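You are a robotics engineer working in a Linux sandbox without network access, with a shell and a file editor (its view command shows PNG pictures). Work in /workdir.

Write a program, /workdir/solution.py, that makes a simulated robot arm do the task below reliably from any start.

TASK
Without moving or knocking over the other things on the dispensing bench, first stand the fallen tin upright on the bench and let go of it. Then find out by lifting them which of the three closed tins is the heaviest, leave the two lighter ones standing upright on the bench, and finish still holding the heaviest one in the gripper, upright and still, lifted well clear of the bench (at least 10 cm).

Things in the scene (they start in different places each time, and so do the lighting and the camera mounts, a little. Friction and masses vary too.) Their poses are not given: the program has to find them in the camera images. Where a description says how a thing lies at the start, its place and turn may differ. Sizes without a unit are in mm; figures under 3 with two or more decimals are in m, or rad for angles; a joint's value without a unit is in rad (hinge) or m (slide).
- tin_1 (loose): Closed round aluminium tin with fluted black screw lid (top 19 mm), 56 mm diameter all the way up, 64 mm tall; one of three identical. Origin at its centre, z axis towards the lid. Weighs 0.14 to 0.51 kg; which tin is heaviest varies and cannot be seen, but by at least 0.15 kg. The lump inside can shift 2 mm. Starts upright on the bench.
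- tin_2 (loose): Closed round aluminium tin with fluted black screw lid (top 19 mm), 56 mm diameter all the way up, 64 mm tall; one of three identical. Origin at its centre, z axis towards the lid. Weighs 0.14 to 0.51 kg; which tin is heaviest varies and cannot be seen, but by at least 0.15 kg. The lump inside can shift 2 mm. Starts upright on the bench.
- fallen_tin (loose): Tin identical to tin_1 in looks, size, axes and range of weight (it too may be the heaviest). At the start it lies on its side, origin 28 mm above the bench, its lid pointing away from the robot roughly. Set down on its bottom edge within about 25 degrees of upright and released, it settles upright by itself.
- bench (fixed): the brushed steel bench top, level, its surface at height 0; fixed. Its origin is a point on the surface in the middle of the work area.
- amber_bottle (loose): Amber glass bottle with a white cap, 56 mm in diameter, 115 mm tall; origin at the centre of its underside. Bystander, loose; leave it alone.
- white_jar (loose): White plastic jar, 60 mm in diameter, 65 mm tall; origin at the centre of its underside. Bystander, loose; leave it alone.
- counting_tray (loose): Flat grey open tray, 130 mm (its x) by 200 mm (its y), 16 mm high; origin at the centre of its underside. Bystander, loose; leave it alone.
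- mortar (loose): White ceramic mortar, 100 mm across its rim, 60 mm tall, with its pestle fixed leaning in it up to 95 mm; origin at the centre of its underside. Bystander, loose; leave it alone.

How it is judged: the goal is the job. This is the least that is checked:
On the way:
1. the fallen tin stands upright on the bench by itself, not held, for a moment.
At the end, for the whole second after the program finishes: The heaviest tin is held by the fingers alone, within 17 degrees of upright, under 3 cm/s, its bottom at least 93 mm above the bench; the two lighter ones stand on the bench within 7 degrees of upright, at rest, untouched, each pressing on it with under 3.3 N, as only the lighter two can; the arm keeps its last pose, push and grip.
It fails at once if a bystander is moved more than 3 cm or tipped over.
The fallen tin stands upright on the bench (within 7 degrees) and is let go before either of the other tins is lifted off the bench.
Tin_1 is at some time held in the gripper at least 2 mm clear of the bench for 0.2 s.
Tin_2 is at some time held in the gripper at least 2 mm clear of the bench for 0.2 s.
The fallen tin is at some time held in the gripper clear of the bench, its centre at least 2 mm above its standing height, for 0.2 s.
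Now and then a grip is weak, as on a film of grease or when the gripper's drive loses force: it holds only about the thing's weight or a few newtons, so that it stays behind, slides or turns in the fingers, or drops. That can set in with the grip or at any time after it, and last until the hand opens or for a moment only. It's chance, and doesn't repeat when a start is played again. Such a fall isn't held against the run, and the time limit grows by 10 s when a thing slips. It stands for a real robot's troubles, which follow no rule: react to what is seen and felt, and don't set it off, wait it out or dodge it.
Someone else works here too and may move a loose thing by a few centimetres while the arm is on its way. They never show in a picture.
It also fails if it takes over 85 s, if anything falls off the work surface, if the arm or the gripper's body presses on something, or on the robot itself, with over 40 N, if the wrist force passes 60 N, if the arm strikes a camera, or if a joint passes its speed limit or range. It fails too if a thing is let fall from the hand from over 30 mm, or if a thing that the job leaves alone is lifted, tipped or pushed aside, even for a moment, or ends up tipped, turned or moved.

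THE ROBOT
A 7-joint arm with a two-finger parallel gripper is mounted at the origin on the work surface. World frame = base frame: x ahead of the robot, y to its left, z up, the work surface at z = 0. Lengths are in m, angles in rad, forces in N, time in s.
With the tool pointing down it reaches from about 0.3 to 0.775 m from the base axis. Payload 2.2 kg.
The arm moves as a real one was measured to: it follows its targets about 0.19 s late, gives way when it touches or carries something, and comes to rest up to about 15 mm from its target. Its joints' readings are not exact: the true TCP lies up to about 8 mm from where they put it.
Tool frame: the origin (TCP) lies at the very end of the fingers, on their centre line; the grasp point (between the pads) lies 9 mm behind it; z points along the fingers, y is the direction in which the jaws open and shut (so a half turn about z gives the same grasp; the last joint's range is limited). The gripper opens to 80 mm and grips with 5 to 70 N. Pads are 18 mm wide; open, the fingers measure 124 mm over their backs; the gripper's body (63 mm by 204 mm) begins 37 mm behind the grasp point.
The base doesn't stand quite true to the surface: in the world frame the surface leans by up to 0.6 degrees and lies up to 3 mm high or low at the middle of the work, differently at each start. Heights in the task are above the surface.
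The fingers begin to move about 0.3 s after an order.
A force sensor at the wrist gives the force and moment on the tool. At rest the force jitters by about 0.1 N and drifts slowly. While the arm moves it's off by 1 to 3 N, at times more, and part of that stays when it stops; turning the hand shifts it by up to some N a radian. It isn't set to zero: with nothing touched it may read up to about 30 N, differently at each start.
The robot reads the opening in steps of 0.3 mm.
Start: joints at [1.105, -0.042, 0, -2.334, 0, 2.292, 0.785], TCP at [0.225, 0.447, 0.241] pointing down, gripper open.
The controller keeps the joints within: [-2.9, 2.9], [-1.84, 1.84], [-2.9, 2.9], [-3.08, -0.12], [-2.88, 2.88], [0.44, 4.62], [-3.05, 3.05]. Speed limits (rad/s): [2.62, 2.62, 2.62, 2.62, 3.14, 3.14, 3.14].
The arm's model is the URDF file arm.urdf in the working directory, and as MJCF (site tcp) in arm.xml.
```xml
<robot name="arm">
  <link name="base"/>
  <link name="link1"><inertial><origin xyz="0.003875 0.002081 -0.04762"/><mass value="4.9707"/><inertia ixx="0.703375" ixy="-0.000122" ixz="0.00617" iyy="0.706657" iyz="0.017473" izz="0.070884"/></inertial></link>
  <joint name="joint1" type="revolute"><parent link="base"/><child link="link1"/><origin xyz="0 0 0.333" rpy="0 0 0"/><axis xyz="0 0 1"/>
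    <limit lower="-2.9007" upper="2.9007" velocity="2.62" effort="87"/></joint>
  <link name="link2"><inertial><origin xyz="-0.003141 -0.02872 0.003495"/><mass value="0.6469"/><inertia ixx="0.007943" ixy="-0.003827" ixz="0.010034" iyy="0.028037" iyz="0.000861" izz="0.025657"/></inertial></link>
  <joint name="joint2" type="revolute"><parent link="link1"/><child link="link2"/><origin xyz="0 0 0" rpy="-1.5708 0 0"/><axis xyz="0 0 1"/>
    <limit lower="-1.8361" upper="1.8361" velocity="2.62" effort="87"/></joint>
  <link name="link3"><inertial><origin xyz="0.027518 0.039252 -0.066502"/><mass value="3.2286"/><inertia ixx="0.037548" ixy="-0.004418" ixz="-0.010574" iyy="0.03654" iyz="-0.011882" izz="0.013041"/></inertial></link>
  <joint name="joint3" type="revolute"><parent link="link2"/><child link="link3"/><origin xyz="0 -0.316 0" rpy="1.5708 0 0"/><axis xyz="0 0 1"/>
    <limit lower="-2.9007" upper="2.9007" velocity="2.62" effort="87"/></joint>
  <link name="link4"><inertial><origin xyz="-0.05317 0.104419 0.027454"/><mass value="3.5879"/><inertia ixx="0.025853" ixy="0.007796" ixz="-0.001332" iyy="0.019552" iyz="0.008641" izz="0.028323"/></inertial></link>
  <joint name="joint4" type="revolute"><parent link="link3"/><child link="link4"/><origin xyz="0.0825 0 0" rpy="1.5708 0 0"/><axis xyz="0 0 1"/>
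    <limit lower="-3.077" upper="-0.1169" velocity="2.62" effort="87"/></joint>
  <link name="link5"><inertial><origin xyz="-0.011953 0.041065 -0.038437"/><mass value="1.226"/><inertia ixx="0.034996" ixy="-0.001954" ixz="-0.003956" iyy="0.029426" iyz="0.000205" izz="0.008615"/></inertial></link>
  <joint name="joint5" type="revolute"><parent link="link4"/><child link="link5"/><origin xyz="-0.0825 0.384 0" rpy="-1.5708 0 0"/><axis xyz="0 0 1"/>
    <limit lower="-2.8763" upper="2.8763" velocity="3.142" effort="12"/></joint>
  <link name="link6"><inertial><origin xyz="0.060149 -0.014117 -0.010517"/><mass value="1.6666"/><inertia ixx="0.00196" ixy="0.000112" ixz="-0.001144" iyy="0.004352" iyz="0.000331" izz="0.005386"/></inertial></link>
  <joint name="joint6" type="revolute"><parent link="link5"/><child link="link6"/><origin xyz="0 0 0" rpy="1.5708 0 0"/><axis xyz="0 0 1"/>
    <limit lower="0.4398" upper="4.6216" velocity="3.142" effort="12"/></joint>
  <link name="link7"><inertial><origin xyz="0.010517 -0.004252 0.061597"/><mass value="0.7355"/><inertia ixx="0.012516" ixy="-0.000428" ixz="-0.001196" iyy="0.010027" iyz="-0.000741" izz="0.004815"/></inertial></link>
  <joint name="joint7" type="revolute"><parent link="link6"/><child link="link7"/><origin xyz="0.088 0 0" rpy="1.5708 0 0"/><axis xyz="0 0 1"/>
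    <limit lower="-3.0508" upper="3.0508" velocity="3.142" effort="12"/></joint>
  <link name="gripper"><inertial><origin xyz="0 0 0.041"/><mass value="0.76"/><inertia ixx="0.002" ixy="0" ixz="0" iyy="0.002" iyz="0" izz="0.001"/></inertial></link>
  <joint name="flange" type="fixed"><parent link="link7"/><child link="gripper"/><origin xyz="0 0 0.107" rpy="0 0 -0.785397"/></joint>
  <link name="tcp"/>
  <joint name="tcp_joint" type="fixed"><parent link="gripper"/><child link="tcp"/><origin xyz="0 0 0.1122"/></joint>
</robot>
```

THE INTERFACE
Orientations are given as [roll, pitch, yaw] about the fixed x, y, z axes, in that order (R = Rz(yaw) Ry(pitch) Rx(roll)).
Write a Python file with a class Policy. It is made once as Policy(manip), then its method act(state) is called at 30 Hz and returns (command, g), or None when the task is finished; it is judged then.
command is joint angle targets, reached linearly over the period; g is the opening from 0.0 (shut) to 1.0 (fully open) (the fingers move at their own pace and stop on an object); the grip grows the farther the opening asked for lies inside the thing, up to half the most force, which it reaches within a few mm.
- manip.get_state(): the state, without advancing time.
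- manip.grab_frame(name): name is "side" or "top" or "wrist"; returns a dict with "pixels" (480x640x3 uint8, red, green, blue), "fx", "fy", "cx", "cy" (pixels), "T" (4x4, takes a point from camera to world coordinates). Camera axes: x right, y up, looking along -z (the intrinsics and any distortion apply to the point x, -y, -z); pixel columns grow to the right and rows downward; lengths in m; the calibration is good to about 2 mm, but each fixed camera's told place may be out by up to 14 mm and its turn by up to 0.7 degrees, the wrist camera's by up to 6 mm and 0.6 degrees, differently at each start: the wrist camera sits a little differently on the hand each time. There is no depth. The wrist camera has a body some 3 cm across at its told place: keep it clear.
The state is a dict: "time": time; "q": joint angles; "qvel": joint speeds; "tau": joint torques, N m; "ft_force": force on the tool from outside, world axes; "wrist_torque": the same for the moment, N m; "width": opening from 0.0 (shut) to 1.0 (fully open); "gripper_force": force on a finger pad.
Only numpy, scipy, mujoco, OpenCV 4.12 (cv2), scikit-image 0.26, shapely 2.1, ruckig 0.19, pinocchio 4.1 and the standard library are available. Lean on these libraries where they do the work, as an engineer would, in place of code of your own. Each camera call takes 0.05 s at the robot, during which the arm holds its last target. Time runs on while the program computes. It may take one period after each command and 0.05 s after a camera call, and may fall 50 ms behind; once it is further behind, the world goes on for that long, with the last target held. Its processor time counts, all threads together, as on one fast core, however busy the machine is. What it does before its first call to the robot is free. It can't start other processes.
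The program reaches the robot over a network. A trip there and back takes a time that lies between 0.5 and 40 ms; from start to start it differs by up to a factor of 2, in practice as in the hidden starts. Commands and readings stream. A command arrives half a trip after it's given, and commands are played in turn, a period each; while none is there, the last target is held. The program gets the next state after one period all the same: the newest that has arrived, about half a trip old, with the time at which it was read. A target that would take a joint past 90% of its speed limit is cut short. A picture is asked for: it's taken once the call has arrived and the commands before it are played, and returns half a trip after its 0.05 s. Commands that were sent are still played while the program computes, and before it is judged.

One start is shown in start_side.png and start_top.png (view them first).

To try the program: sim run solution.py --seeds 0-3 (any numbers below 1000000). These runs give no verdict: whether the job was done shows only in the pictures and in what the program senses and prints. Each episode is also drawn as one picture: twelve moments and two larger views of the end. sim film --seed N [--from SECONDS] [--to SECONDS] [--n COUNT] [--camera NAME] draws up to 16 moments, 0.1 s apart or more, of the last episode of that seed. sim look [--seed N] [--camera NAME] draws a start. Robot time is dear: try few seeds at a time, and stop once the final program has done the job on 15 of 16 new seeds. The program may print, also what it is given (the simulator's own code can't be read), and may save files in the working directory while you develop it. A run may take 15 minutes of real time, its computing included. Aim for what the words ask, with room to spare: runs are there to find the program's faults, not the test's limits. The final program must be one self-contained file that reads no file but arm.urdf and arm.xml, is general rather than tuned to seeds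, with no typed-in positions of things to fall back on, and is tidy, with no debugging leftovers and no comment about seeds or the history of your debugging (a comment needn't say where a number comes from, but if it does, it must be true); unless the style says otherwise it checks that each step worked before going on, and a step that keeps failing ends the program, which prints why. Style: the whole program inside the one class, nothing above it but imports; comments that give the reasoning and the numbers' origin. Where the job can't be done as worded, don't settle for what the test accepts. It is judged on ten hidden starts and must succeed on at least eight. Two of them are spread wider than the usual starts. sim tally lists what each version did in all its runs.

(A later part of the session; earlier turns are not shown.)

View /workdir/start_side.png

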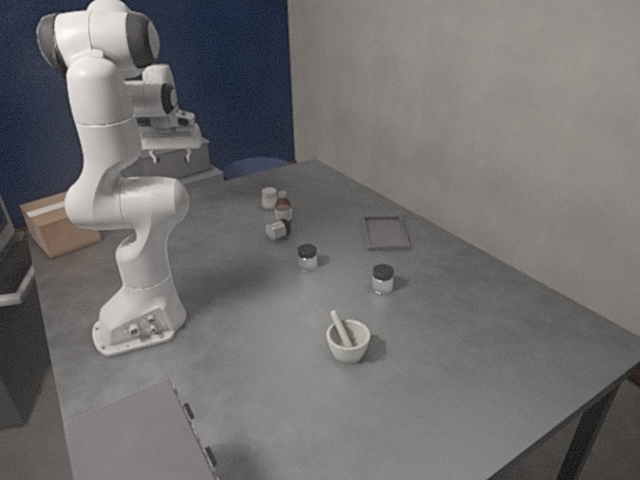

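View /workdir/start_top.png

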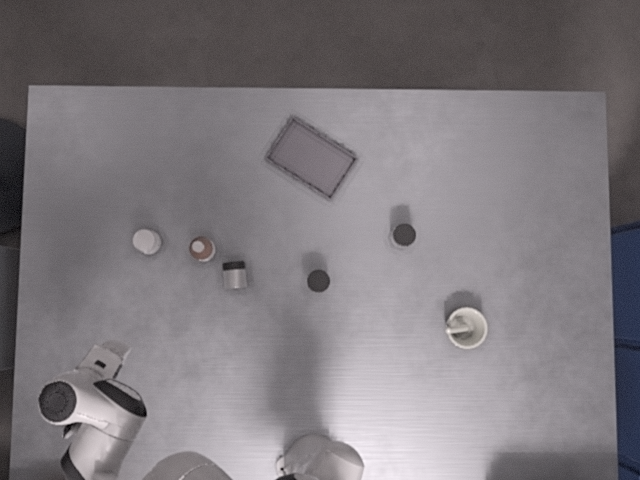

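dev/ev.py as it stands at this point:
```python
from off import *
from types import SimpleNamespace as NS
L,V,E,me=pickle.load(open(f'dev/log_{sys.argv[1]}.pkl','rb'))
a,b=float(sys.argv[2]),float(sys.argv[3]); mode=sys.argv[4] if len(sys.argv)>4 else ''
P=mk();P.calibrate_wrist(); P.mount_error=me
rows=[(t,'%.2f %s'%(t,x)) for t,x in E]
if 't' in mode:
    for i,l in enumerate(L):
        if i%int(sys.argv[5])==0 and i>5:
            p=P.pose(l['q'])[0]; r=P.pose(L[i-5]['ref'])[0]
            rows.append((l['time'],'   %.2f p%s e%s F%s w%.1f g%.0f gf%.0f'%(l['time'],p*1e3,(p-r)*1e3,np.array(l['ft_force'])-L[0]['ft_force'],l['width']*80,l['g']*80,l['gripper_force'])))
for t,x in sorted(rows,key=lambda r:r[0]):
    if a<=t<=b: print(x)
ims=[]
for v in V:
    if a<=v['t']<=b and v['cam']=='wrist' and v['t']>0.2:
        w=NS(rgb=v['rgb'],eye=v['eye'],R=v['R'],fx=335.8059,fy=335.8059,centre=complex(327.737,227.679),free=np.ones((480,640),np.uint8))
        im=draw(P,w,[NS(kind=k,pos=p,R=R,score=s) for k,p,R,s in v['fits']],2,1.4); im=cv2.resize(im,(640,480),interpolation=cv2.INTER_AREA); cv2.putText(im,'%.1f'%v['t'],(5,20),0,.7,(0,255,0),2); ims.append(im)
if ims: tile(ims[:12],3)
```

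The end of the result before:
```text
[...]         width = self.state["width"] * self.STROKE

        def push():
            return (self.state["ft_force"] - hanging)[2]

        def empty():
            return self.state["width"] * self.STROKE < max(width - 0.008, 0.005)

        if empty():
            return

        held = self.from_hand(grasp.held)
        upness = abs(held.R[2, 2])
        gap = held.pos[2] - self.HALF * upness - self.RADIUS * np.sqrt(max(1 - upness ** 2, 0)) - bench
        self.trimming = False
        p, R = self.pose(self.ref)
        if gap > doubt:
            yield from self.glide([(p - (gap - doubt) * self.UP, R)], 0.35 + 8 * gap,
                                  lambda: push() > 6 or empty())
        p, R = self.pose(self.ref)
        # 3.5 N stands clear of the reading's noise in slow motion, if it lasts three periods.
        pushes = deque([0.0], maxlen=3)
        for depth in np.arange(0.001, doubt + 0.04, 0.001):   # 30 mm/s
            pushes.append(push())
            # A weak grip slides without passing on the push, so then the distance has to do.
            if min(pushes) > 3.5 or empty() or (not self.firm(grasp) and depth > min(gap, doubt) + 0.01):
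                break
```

```bash
cd /workdir && cat > dev/wrap2.py <<'EOF'

_Logged=Policy
class Policy(_Logged):
    MODE='@'
    def __init__(s,m):
        super().__init__(m); s.t_open=None; s.used=False; s.shoves=0
    def act(s,st):
        r=super().act(st)
        if r is not None and s.t_open is not None and s.t_open<st['time']<s.t_open+0.25: r=(r[0],0.76)
        return r
    def plan_set_down(s,*a):
        if s.MODE=='turn' and not s.used: s.used=True; s.t_open=s.state['time']+1.0; s.say('INJECT drop')
        return super().plan_set_down(*a)
    def present(s,*a):
        if s.MODE=='final' and not s.used: s.used=True; s.t_open=s.state['time']+0.6; s.say('INJECT drop')
        return super().present(*a)
    def reach(s,tin):
        if s.shoves<3:
            s.shoves+=1; a=2.1*s.shoves; tin.pos=tin.pos+0.04*np.array([np.cos(a),np.sin(a),0]); s.say('INJECT stale map')
        return super().reach(tin)
EOF
for m in turn final; do (cat solution.py dev/wrap.py; sed "s/'@'/'$m'/" dev/wrap2.py) > dev/inject_$m.py; done
sim run dev/inject_turn.py --seeds 18-18; sim run dev/inject_final.py --seeds 19-19
```

```text
seed 18: ran (76.43 s, 2.93 s of it while the program computed)
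  peaks (forces smoothed over 0.04 s; joint_speed as a share of its limit): {'wrist_N': 23.54, 'joint_speed': 0.64}
  printed:
    log 56139
      4.0 s  INJECT stale map
     10.8 s  touched something beside tin 3; looking again
     12.0 s  INJECT stale map
     19.6 s  INJECT drop
     25.9 s  tin 3 lies on its side
     25.9 s  INJECT stale map
     39.6 s  tin 3 stands upright
     44.3 s  tin 3 weighs 2.24 N
     53.5 s  tin 1 weighs 4.64 N
     63.1 s  tin 2 weighs 1.95 N
     73.4 s  tin 1 weighs 4.49 N
     75.0 s  holding the heaviest, tin 1
seed 18 drawn, picture: /workdir/pics/film_26_18.png
1 run
seed 19: ran (65.45 s, 2.22 s of it while the program computed)
  peaks (forces smoothed over 0.04 s; joint_speed as a share of its limit): {'wrist_N': 11.17, 'joint_speed': 0.61}
  printed:
    log 47060
      2.9 s  INJECT stale map
     17.8 s  tin 3 stands upright
     17.8 s  INJECT stale map
     25.2 s  tin 3 weighs 2.42 N
     28.2 s  INJECT stale map
     35.0 s  tin 1 weighs 4.60 N
     44.8 s  tin 2 weighs 1.76 N
     54.1 s  tin 1 weighs 4.49 N
     54.1 s  INJECT drop
     55.6 s  tin 1 slipped in the grip
     62.4 s  tin 1 weighs 4.69 N
     64.0 s  holding the heaviest, tin 1
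seed 19 drawn, picture: /workdir/pics/film_27_19.png
1 run
```

```bash
cd /workdir && python dev/ev.py 56139 7.5 11.2 t 3 | cut -c1-200; python dev/ev.py 56139 19 26 t 8| cut -c1-200;  python dev/ev.py 56139 2 26 | cut -c1-200
```

View /workdir/m.png

```text
   7.55 p[ 442.4 -318.8  151.3] e[ 4.5 -1.5  1.2] F[-0.4 -2.   0.3] w80.0 g80 gf0
   7.65 p[ 454.2 -323.2  150.6] e[ 3.6 -2.   0.8] F[ 1.7 -0.   0.9] w80.0 g80 gf0
   7.75 p[ 463.4 -327.9  150. ] e[ 2.5 -2.3  0.5] F[1.6 0.6 0. ] w80.0 g80 gf0
   7.85 p[ 470.  -332.   149.7] e[ 1.3 -2.1  0.2] F[ 1.6 -0.3 -0.2] w80.0 g80 gf0
   7.95 p[ 474.1 -334.9  149.7] e[ 0.3 -1.5  0. ] F[-0.3 -1.5 -0.4] w80.0 g80 gf0
   8.05 p[ 476.2 -336.4  149.8] e[-0.4 -0.9 -0.1] F[ 0.7 -0.7  0.2] w80.0 g80 gf0
   8.15 p[ 476.6 -336.7  149.9] e[-1.  -0.4 -0.1] F[-0.1  0.2  0.2] w80.0 g80 gf0
   8.25 p[ 476.5 -336.9  149.9] e[-1.2 -0.6 -0.1] F[-0.3 -0.1  0. ] w80.0 g80 gf0
8.38 plan tin 3 pos [ 482.5 -330.9   43.6] c25 o80 span64 tilt0
   8.57 p[ 477.  -336.8  150.1] e[-0.7 -0.4  0.1] F[ 0.  0. -0.] w80.0 g80 gf0
   8.67 p[ 477.1 -336.7  150.1] e[-0.6 -0.3  0.1] F[-0.1  0.1  0.2] w80.0 g80 gf0
   8.77 p[ 477.1 -336.7  150.1] e[-0.6 -0.3  0.1] F[-0.2  0.   0.2] w80.0 g80 gf0
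   8.87 p[ 476.9 -336.3  148.7] e[-0.8  0.  -0.6] F[-0.1  0.  -0.3] w80.0 g80 gf0
   8.97 p[ 478.3 -335.4  143.8] e[ 0.   0.2 -1.8] F[ 0.4 -0.6  1. ] w80.0 g80 gf0
   9.07 p[ 481.1 -332.8  134.9] e[ 1.1  1.  -3.4] F[-0.3  0.8  0.9] w80.0 g80 gf0
   9.17 p[ 483.6 -329.9  123.3] e[ 1.4  1.4 -5. ] F[1.  1.  0.2] w80.0 g80 gf0
   9.27 p[ 483.8 -329.8  110.6] e[ 1.   0.8 -5.7] F[ 0.2  0.3 -0.2] w80.0 g80 gf0
   9.37 p[ 483.  -330.6  100.5] e[ 0.7  0.6 -4.9] F[ 0.3  0.1 -0.3] w80.0 g80 gf0
   9.47 p[ 482.7 -330.6   95.8] e[ 0.4  0.5 -2.7] F[-0.1 -0.2 -0.6] w80.0 g80 gf0
   9.57 p[ 482.9 -330.8   95.5] e[ 0.4  0.1 -0.3] F[-0.  -0.4  0.1] w80.0 g80 gf0
   9.67 p[ 483.3 -331.1   95.9] e[ 0.8 -0.2  0.2] F[0.3 0.  0.1] w80.0 g80 gf0
   9.95 p[ 483.2 -331.1   95.9] e[ 0.7 -0.2  0.2] F[-0.1  0.  -0. ] w80.0 g80 gf0
   10.05 p[ 483.2 -331.1   95.9] e[ 0.7 -0.2  0.2] F[-0.2 -0.   0.4] w80.0 g80 gf0
   10.15 p[ 483.  -331.    94.8] e[ 0.5 -0.1 -0.1] F[-0.2  0.   1.4] w80.0 g80 gf0
   10.25 p[ 482.8 -330.8   89.9] e[ 0.1 -0.  -1. ] F[-0.1 -0.1  0.6] w80.0 g80 gf0
   10.35 p[ 482.7 -330.8   80.2] e[-0.4 -0.1 -2.4] F[-1.1 -0.4  0.6] w80.0 g80 gf0
   10.45 p[ 482.6 -330.7   67.6] e[-1.  -0.3 -3.8] F[ 0.  -0.9  0.5] w80.0 g80 gf0
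   10.55 p[ 483.4 -331.2   59.2] e[-0.2 -0.8 -0.2] F[-0.8  1.   7.2] w80.0 g80 gf3
   10.65 p[ 484.3 -331.8   59.3] e[ 0.9 -1.3 10.4] F[-2.7  1.9 12. ] w80.0 g80 gf6
   10.75 p[ 484.4 -331.9   59.4] e[ 1.  -1.4 16.5] F[-1.7  1.5  8.8] w80.0 g80 gf5
10.78 hold tcp [ 484.3 -331.9   59.3] floor 14.3
10.78 touched something beside tin 3; looking again
   10.85 p[ 484.3 -331.9   59.2] e[ 0.9 -1.4 17.2] F[-2.3  1.9 14. ] w80.0 g80 gf7
   10.95 p[ 484.7 -332.1   59.6] e[ 0.4 -0.2  0.3] F[-1.1  0.7  4.4] w80.0 g80 gf2
   11.05 p[ 484.9 -332.2   60.3] e[ 0.5 -0.4 -0.7] F[ 0.3 -0.  -0.7] w80.0 g80 gf0
   11.15 p[ 484.6 -332.    64.5] e[ 0.3 -0.3 -2.6] F[ 0.3 -0.3 -1.4] w80.0 g80 gf0
   19.26 p[ 437.9 -320.9   86.8] e[-0.6 -0.6  0.8] F[ 0.3  0.  -2.5] w63.5 g0 gf35
19.56 in_hand [ 1.8 -2.9 -6.4] d [-0.8 -0.2 -4.2] ang 0.0 sc [0.72]
19.56 INJECT drop
   19.66 p[ 437.4 -320.5   86.4] e[-1.1 -0.2  0.3] F[ 0.2 -0.3 -2.2] w63.5 g0 gf35
   19.93 p[ 437.  -321.3   94.9] e[-1.3 -0.6  2.8] F[ 1.   0.  -3.4] w63.5 g0 gf35
   20.19 p[ 393.5 -337.2  114.7] e[-8.3 -3.7  1.1] F[ 0.2 -0.4 -0.1] w63.5 g0 gf35
   20.46 p[ 337.9 -348.4   79.9] e[-7.8 -2.2 -5.8] F[-2.2 -1.  -2.2] w63.5 g0 gf35
   20.73 p[ 334.4 -347.1   62.2] e[-2.5 -0.4 -0.6] F[ 0.3  0.  -1.8] w63.5 g0 gf35
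20.93 in_hand [ 1.4 -2.9 -5.7] d [-0.4 -0.   0.7] ang 0.0 sc [0.61]
   21.07 p[ 334.5 -347.2   62.3] e[-2.4 -0.6 -0.4] F[-0.2 -0.1 -2.3] w63.5 g0 gf35
   21.33 p[ 334.6 -347.3   60.7] e[-2.3 -0.6  0.2] F[-0.2  0.1 -1. ] w63.5 g0 gf35
   21.60 p[ 336.5 -349.3   50. ] e[-0.4 -2.7  1.9] F[ 0.4 -0.5 -2.5] w63.5 g0 gf35
   21.87 p[ 337.  -349.9   44.7] e[ 0.1 -3.2  1.9] F[ 0.1 -0.4 -1.9] w63.5 g0 gf35
   22.13 p[ 336.9 -349.8   36.2] e[-0.  -3.1  1.4] F[-0.2 -0.4 -1.9] w63.5 g0 gf35
22.33 hold tcp [ 337.8 -350.8   34.9] floor 11.1
   22.40 p[ 337.9 -350.9   34.9] e[ 1.  -4.2  8. ] F[-1.6  1.   5.5] w63.5 g80 gf35
   22.67 p[ 338.5 -351.5   35. ] e[ 0.7 -0.7  0.1] F[-0.3 -0.1 -0.5] w63.8 g80 gf2
   22.93 p[ 339.5 -352.5   35.7] e[ 1.7 -1.8  0.9] F[-0.2  0.   0. ] w79.7 g80 gf0
   23.20 p[ 339.3 -352.2   43.4] e[ 1.4 -1.5  1.9] F[-0.4  0.1 -1.6] w80.0 g80 gf0
   23.47 p[ 338.6 -351.3   93.5] e[ 0.9 -0.7  8.9] F[-0.9 -1.3  0.4] w80.0 g80 gf0
   23.73 p[ 337.8 -350.3  142.2] e[0.1 0.3 6.6] F[-0.1 -0.7  1.7] w80.0 g80 gf0
23.90 plan tin 3 pos [ 331.9 -345.3   39.1] c25 o80 span56 tilt8
   24.00 p[ 337.3 -349.8  150.1] e[-0.3  0.7  0.1] F[ 0.2 -0.1 -0.2] w80.0 g80 gf0
   24.27 p[ 337.3 -350.   150.5] e[-0.7  0.5  0.5] F[-0.1 -0.   0.2] w80.0 g80 gf0
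   24.53 p[ 339.9 -350.6  149.8] e[-0.9 -0.4  0.1] F[-0.8  0.2  0. ] w80.0 g80 gf0
   24.80 p[ 345.2 -350.5  149.3] e[-0.3 -0.6 -0.2] F[-0.2  1.5  1.4] w80.0 g80 gf0
   25.07 p[ 350.  -350.5  149.8] e[-0.4 -0.7  0.2] F[ 1.8 -0.   0.6] w80.0 g80 gf0
   25.33 p[ 353.1 -350.6  150.1] e[-0.7 -0.6  0.2] F[0.2 0.8 0.1] w80.0 g80 gf0
   25.60 p[ 354.1 -350.6  150.1] e[-0.8 -0.6  0.2] F[ 0.1 -0.1  0.1] w80.0 g80 gf0
25.87 tin 3 lies on its side
25.87 INJECT stale map
25.87 plan tin 3 pos [ 376.1 -356.1   30.6] c17 o80 span56 tilt11
   25.99 p[ 355. -350.  150.] e[-0.  0.  0.] F[ 0.3  0.1 -0. ] w80.0 g80 gf0
4.03 INJECT stale map
4.03 plan tin 3 pos [ 416.  -288.2   33.3] c24 o80 span56 tilt16
5.39 plan tin 3 pos [ 435.  -324.8   31.2] c24 o80 span56 tilt16
6.67 plan tin 3 pos [ 477.7 -336.4   39.1] c25 o80 span64 tilt0
8.38 plan tin 3 pos [ 482.5 -330.9   43.6] c25 o80 span64 tilt0
10.78 hold tcp [ 484.3 -331.9   59.3] floor 14.3
10.78 touched something beside tin 3; looking again
12.02 INJECT stale map
12.02 plan tin 3 pos [ 463.9 -365.3   42.3] c17 o80 span64 tilt30
13.06 plan tin 3 pos [ 444.6 -310.4   36.5] c25 o80 span64 tilt0
14.27 plan tin 3 pos [ 440.2 -319.8   36.8] c25 o80 span64 tilt0
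16.99 between [-6.5 -2.  -2. ] d [-6.3 -1.   0. ] ang 2.2 sc [0.68]
18.36 between [ 2.6 -2.6 -2.2] d [ 2.1 -2.6  0.9] ang 1.3 sc [0.49]
19.56 in_hand [ 1.8 -2.9 -6.4] d [-0.8 -0.2 -4.2] ang 0.0 sc [0.72]
19.56 INJECT drop
20.93 in_hand [ 1.4 -2.9 -5.7] d [-0.4 -0.   0.7] ang 0.0 sc [0.61]
22.33 hold tcp [ 337.8 -350.8   34.9] floor 11.1
23.90 plan tin 3 pos [ 331.9 -345.3   39.1] c25 o80 span56 tilt8
25.87 tin 3 lies on its side
25.87 INJECT stale map
25.87 plan tin 3 pos [ 376.1 -356.1   30.6] c17 o80 span56 tilt11
```

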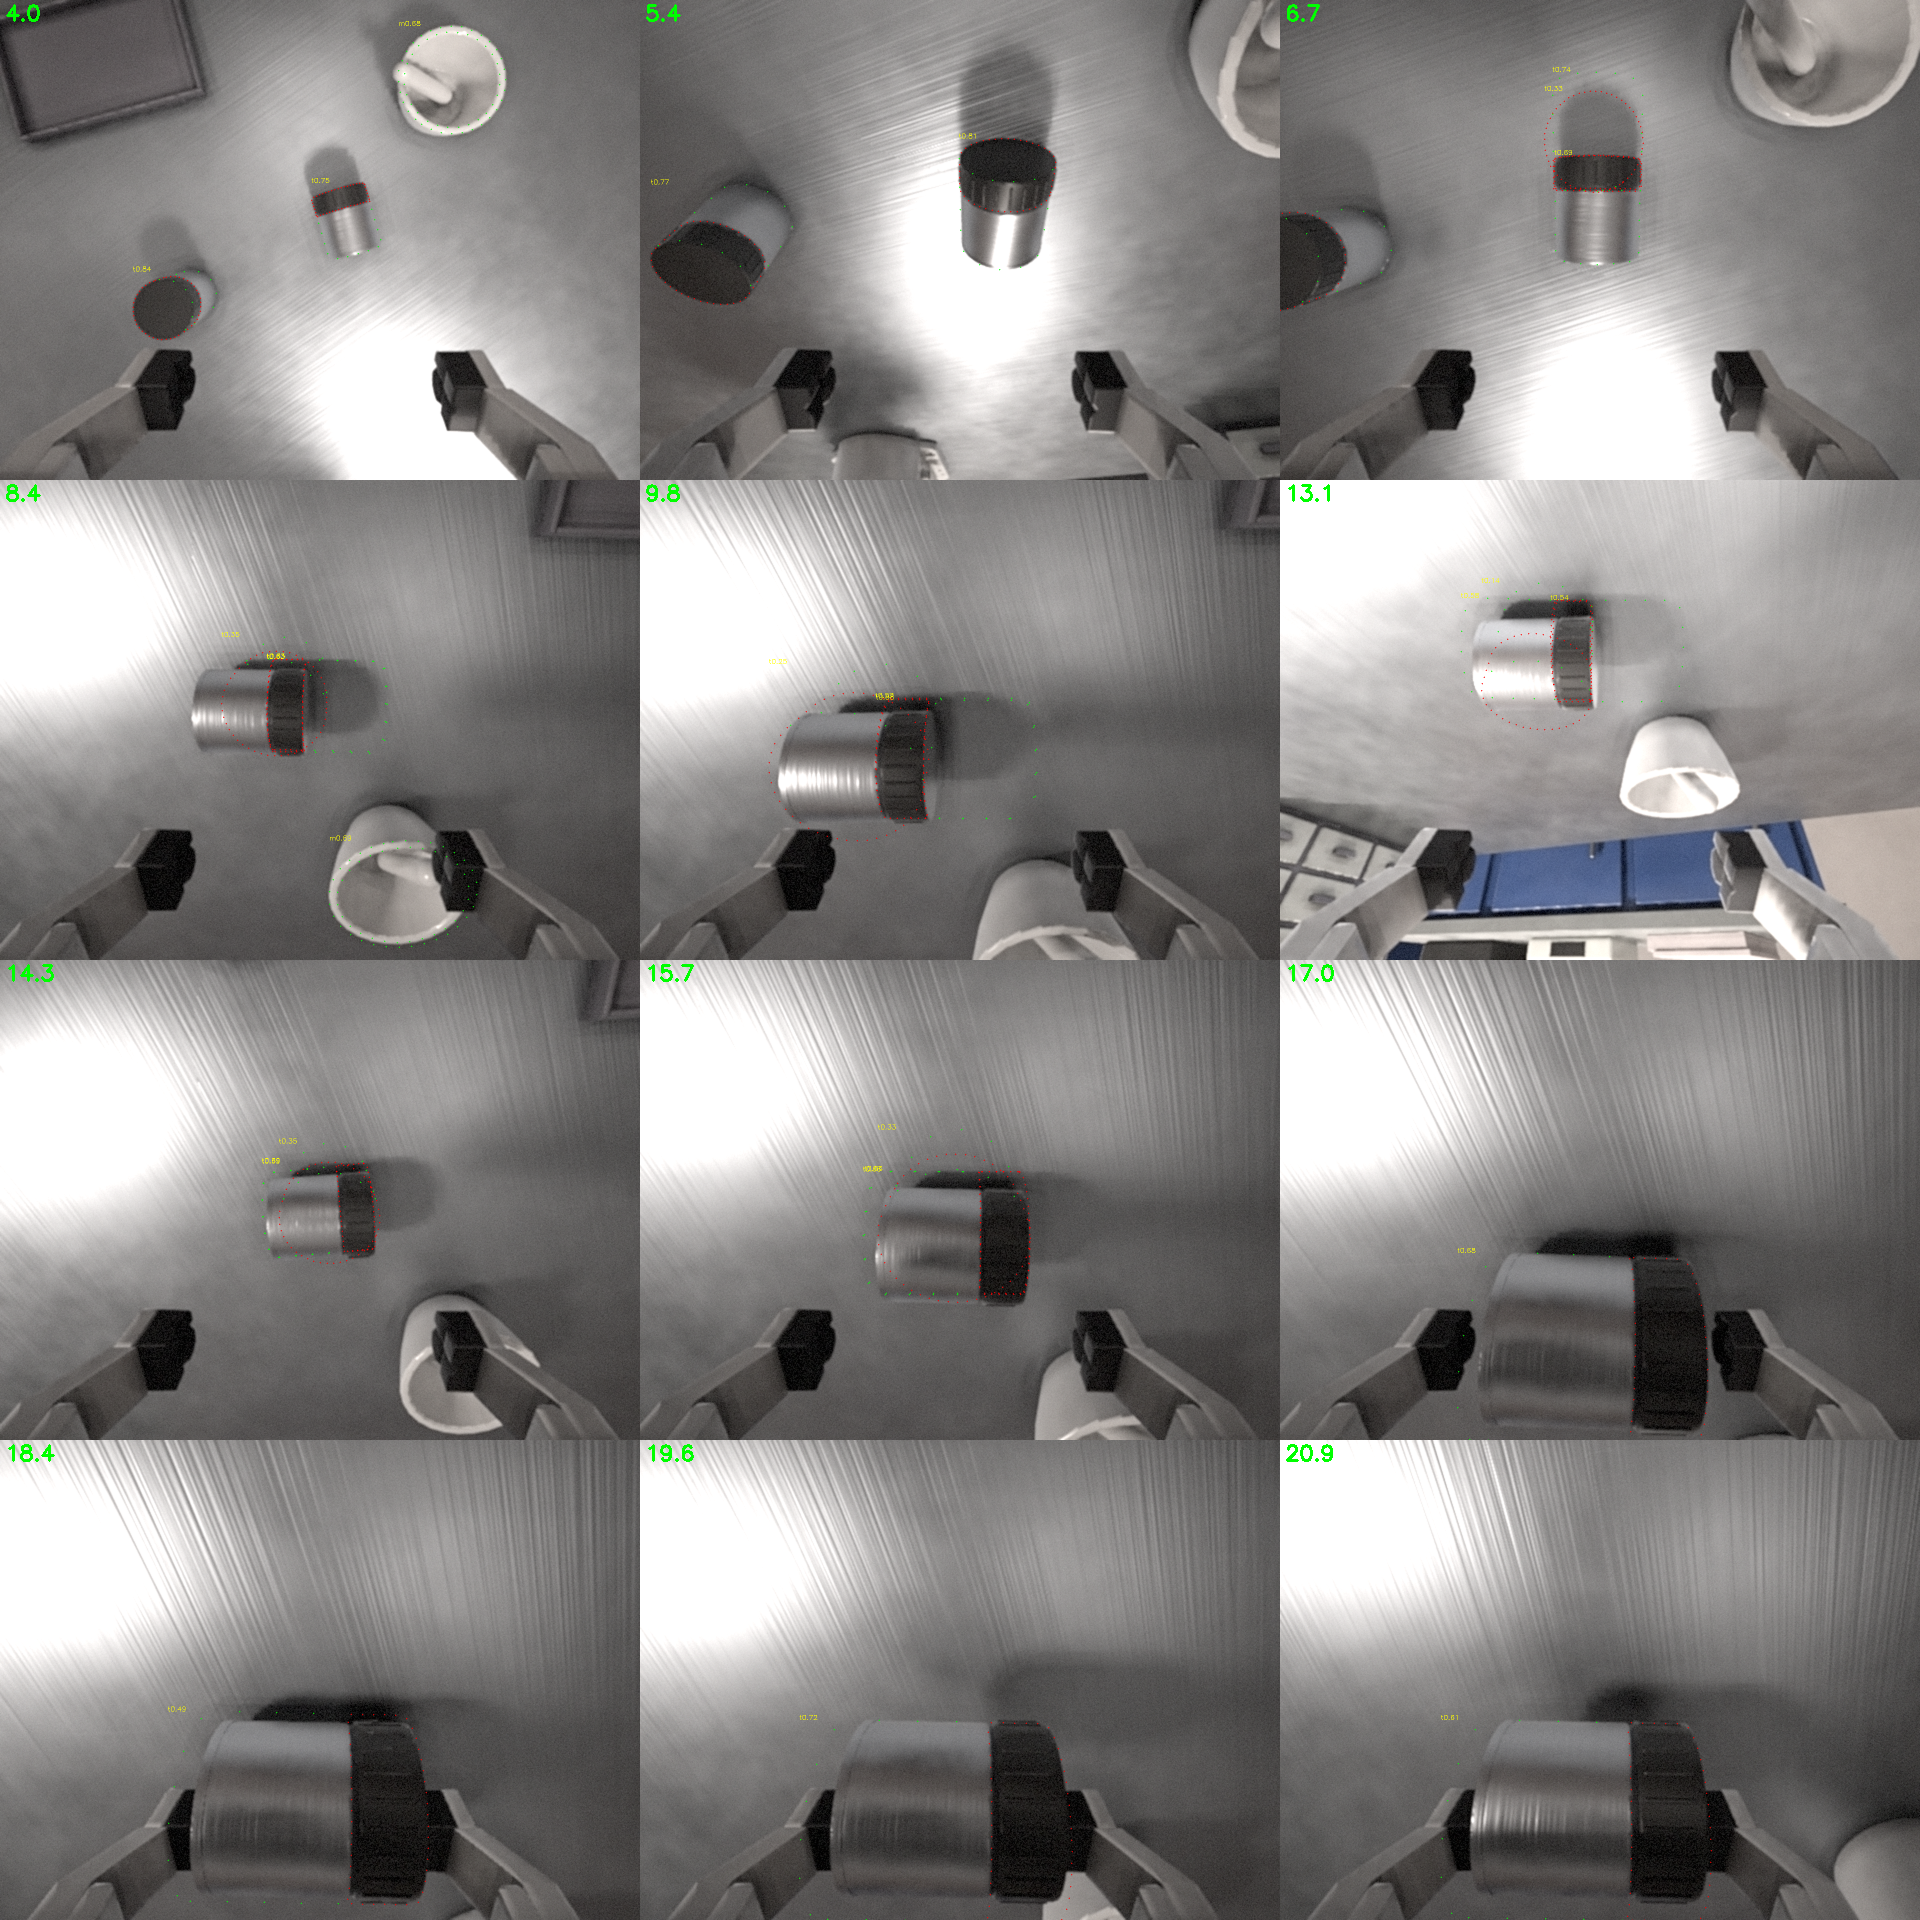

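```bash
cd /workdir && cat dev/off.py; cat > dev/fl.py <<'EOF'
from off import *
import glob
from types import SimpleNamespace as NS
ims=[];rows=[]
for f in sorted(glob.glob('dev/log_*.pkl')):
    L,V,E,me=pickle.load(open(f,'rb'))
    P=mk();P.calibrate_wrist(); P.mount_error=me; m=P.manip
    for n,v in enumerate(V[2:]):
        if v['cam']!='wrist' or not v['fits'] or 'tag' in v: continue
        p,R=P.pose(v['st']['q']); T=np.eye(4);T[:3,:3]=v['R'];T[:3,3]=v['eye']-R@me
        m.f['wrist']=dict(F['wrist'],pixels=v['rgb'],T=T); m.st=P.state=v['st']; P.opening=.08
        if p[2]<.06 or v['st']['width']<.82: continue
        k,pp,RR,sc=max([x for x in v['fits'][:3] if x[0]=='tin' and np.linalg.norm(x[1]-v['fits'][0][1])<.05],key=lambda x:x[3])
        if RR[2,2]>.7: continue
        w=P.picture('wrist'); P.floor=.002; ax=RR[:,2]; a=np.arctan2(ax[1],ax[0]); lid=pp+.0225*ax
        if ax[:2]@pp[:2]<0: a+=np.pi; ax=-ax
        off=P.grid(.012,.004); out=[]
        for s,b in ((1,a),(-1,a+np.pi)):
            t=P.search(w,[P.placed('tin',lid-s*.0225*ax,b+d) for d in (0,.17,-.17)],off)
            A=t.R[:,2]; side=np.cross(A,P.UP); e=w.eye-t.pos; e-=e@A*A; e/=np.linalg.norm(e); u=np.cross(A,e)
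            ang=np.linspace(-1,1,15); pts=np.array([t.pos+z*A+.028*(np.cos(x)*e+np.sin(x)*u) for z in np.linspace(-.025,.008,8) for x in ang])
            g=P.sample(w,w.grey,pts).reshape(8,15); prof=g.mean(0)
            _,uv,_,nn,sg=P.lay(w,t,unsure=1.0); body=P.agreement(w,w.fine,1,uv[~sg],nn[~sg],sg[~sg])
            out.append((t,t.score,(t.pos[2]-.028)*1e3,prof.mean(),prof.max(),np.abs(np.diff(prof)).sum(),body))
        rows.append((out[0][1]-out[1][1],int(f[8:13]),v['t'],*out[0][1:],*out[1][1:])); ims.append(cv2.resize(draw(P,w,[o[0] for o in out],2,1.3),(480,360),interpolation=cv2.INTER_AREA))
R=np.array(rows); np.set_printoptions(precision=2,suppress=True,linewidth=200); o=np.argsort(R[:,0]); print(R[o[:45]],len(R))
tile([ims[i] for i in o[:16]],4)
EOF
python dev/fl.py
```

View /workdir/m.png

```text
import sys,pickle,time,cv2,numpy as np
sys.path.insert(0,'.')
from solution import Policy
np.set_printoptions(precision=1,suppress=True,linewidth=170)
log,fr=pickle.load(open('dev/p1_0.pkl','rb'))
F={n:f for n,f,st in fr[:3]}; ST=fr[0][2]
class M:
    def __init__(s): s.f=dict(F); s.st=ST
    def grab_frame(s,n): return s.f[n]
    def get_state(s): return s.st
def mk(top=None,wrist=None):
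    m=M()
    for n,i in (('top',top),('wrist',wrist)):
        if i: m.f[n]=dict(F[n],pixels=cv2.imread(f'pics/look_{i}.png')[...,::-1].copy())
    P=Policy(m); P.state=ST; P.home=np.array(ST['q']); P.hold(P.home); return P
def draw(P,view,things,z=1,gain=1.):
    im=cv2.resize(np.clip(view.rgb[...,::-1]*gain,0,255).astype(np.uint8),None,fx=z,fy=z,interpolation=cv2.INTER_CUBIC)
    for t in things:
        _,uv,seen,n,sg=P.lay(view,t,60); uv=np.c_[uv.real,uv.imag]
        for u,s,g in zip(uv,seen,sg): cv2.circle(im,tuple(int(a) for a in (u+.5)*z),1 if z>1 else 0,(255,0,0) if not s else (0,0,255) if g else (0,255,0),-1)
        cv2.putText(im,'%s%.2f'%(t.kind[0],getattr(t,'score',0)),tuple(int(a) for a in (uv.min(0))*z),0,.45,(0,255,255),1)
    return im
def tile(ims,n,name='m.png'):
    ims=ims+[ims[0]*0]*(-len(ims)%n); cv2.imwrite(name,np.vstack([np.hstack(ims[i:i+n]) for i in range(0,len(ims),n)]))
[[   -0.04 56139.       6.67     0.7      5.15    92.88   131.88   188.12     0.25     0.74    10.84    88.69   106.62    51.12     0.29]
 [   -0.04 56139.       8.38     0.61    -1.47    89.75   137.     185.88     0.39     0.65    11.81    62.5     82.25    49.25     0.18]
 [   -0.02 56139.       4.03     0.75     5.79   105.83   139.88   160.38     0.19     0.77     1.77    96.99   109.75    30.62     0.31]
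 [   -0.01 56139.      13.06     0.56     2.03   139.37   212.88   260.25     0.29     0.57     8.74   113.92   126.75    33.62    -0.02]
 [   -0.01 56139.       9.8      0.52    -1.35    98.04   180.12   272.88     0.51     0.53     9.9     63.04    80.62    40.5      0.04]
 [   -0.   56139.      14.27     0.67     7.25    83.51   107.75   172.5      0.33     0.67    15.      71.04    81.      20.12     0.23]
 [    0.02 56139.      15.71     0.59     3.57    66.54    92.5    167.88     0.24     0.57     8.15    62.22    69.75    28.88     0.21]
 [    0.02 54061.       7.84     0.54    -0.75    99.86   166.38   214.25     0.53     0.52     2.03   174.55   211.38    91.25     0.18]
 [    0.03  1285.      11.07     0.76     6.37    96.26   133.5    143.75     0.46     0.73     6.06    78.55    89.88    27.62     0.11]
 [    0.05 62409.       2.63     0.65     1.79   108.23   154.5    163.38     0.46     0.6      3.31    93.13   104.      19.38     0.13]
 [    0.06  1285.       2.94     0.79     7.07   102.07   135.     118.62     0.5      0.73     4.51    77.32    94.12    28.12     0.22]
 [    0.07 20433.       3.65     0.8      4.94   106.62   130.62   107.75     0.38     0.73     3.87   103.52   110.62    15.       0.22]
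 [    0.08 20433.       6.92     0.76     5.73   120.95   148.88   145.88     0.37     0.67     8.76   110.1    116.12    15.25     0.17]
 [    0.09 54061.       6.41     0.7     -0.21    99.94   160.38   218.38     0.4      0.61     8.33   181.88   208.62    81.25     0.24]
 [    0.09 41775.       3.88     0.79     3.58   120.16   190.25   229.62     0.52     0.7      2.32   103.57   109.25    17.38     0.19]
 [    0.09 26740.       3.98     0.77     0.98    97.72   122.     141.25     0.29     0.68     1.48    86.04   100.      28.25     0.29]
 [    0.11  5260.       6.36     0.7      4.7    124.46   231.38   322.5      0.53     0.59     6.17   185.65   189.88    49.75     0.08]
 [    0.11 94890.       5.55     0.77     6.54   122.24   171.     196.75     0.74     0.65    10.19   128.77   137.25    19.75     0.02]
 [    0.12  1285.      11.94     0.83     7.05   101.43   137.     131.25     0.66     0.7      7.87    84.58    95.12    26.5      0.14]
 [    0.13 79297.       3.46     0.82     1.31   105.24   163.     236.       0.72     0.69     4.25    74.87    81.5     22.25     0.23]
 [    0.14 10638.       2.83     0.84     3.15   136.41   255.     327.12     0.73     0.7      3.89   113.62   118.88    13.38     0.22]
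 [    0.14  1285.       4.26     0.77     7.64    99.86   135.88   137.25     0.69     0.63    11.26    85.      92.88    31.38     0.28]
 [    0.14 94890.       4.4      0.87     5.29   114.11   151.88   164.5      0.61     0.73    10.47   149.5    155.25    20.88     0.25]
 [    0.15 94890.       2.86     0.86     4.65   109.33   142.62   136.75     0.59     0.71     4.69   132.23   137.25    14.12     0.22]
 [    0.15 68537.       3.8      0.82     2.99   118.57   164.12   166.75     0.66     0.67     2.19    94.52   106.38    24.88     0.22]
 [    0.15  1285.      17.64     0.81     7.03   101.47   137.5    145.38     0.69     0.66     9.08    85.54    94.25    28.25     0.23]
 [    0.15  1285.      14.79     0.81     6.16   101.78   137.62   139.38     0.69     0.66     9.77    85.52    92.75    25.38     0.26]
 [    0.15  5260.       4.97     0.8      3.4    114.35   218.12   328.75     0.51     0.65     6.77   186.26   199.88    36.62     0.21]
 [    0.16 41975.       3.12     0.78     5.47   101.63   151.5    158.38     0.54     0.62     2.14    99.3    112.12    26.5      0.09]
 [    0.16  1285.      20.48     0.84     7.2    100.78   136.     146.75     0.74     0.68     9.76    85.      92.25    27.62     0.21]
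 [    0.17 47060.       2.89     0.88     5.68   143.62   233.12   239.88     0.85     0.71     4.38   118.03   119.88    16.       0.24]
 [    0.18 54185.       3.25     0.8      6.11   117.06   164.25   187.5      0.58     0.62     2.87    92.64   110.12    30.25     0.18]
 [    0.18 54061.       3.82     0.86    -1.98   112.77   195.5    256.12     0.79     0.68     0.83   153.42   166.75    26.25     0.2 ]
 [    0.21 63334.       2.72     0.86    -0.36   113.25   149.5    134.75     0.61     0.65     1.84   141.92   150.      18.88     0.22]
 [    0.22 88837.       2.98     0.84     3.08   106.28   155.5    162.62     0.57     0.61     4.56   138.59   147.12    23.38     0.21]
 [    0.25 32824.       3.38     0.66     3.23    95.2    132.5    169.12     0.4      0.4      7.81    83.86    98.38    27.5      0.24]
 [    0.26 54061.      18.09     0.72    -1.62   102.94   133.88    87.62     0.54     0.45    -2.84    89.98   113.25    62.25     0.05]
 [    0.27 49330.       3.33     0.75     7.93   107.72   146.75   146.5      0.35     0.48     8.      93.62    99.5     14.12     0.27]
 [    0.28 63355.       3.9      0.83     1.58   136.61   234.12   279.88     0.76     0.55     2.55    95.17    96.75    13.12     0.22]
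 [    0.29 54061.      18.15     0.74    -2.34   102.75   136.      91.       0.53     0.45     0.9     93.64   114.38    65.62     0.04]
 [    0.32  5260.      16.23     0.84     4.06   108.65   137.      96.       0.63     0.52    -4.27    76.19   100.88    68.38     0.08]
 [    0.32 56139.      27.98     0.75     2.35   106.24   221.75   362.38     0.75     0.43     5.99    65.2    110.5     76.12     0.15]
 [    0.33  5260.      16.3      0.84     3.82   109.17   137.75    92.75     0.65     0.51    -4.8     75.81    99.88    68.25     0.1 ]
 [    0.33  5260.       3.01     0.8      5.45   116.02   236.25   359.88     0.65     0.47     8.21   100.54   110.88    20.12     0.23]
 [    0.35 54061.      19.42     0.75    -1.73   107.21   135.75    84.12     0.53     0.39    -0.93    84.51   110.12    81.88     0.05]] 85
```

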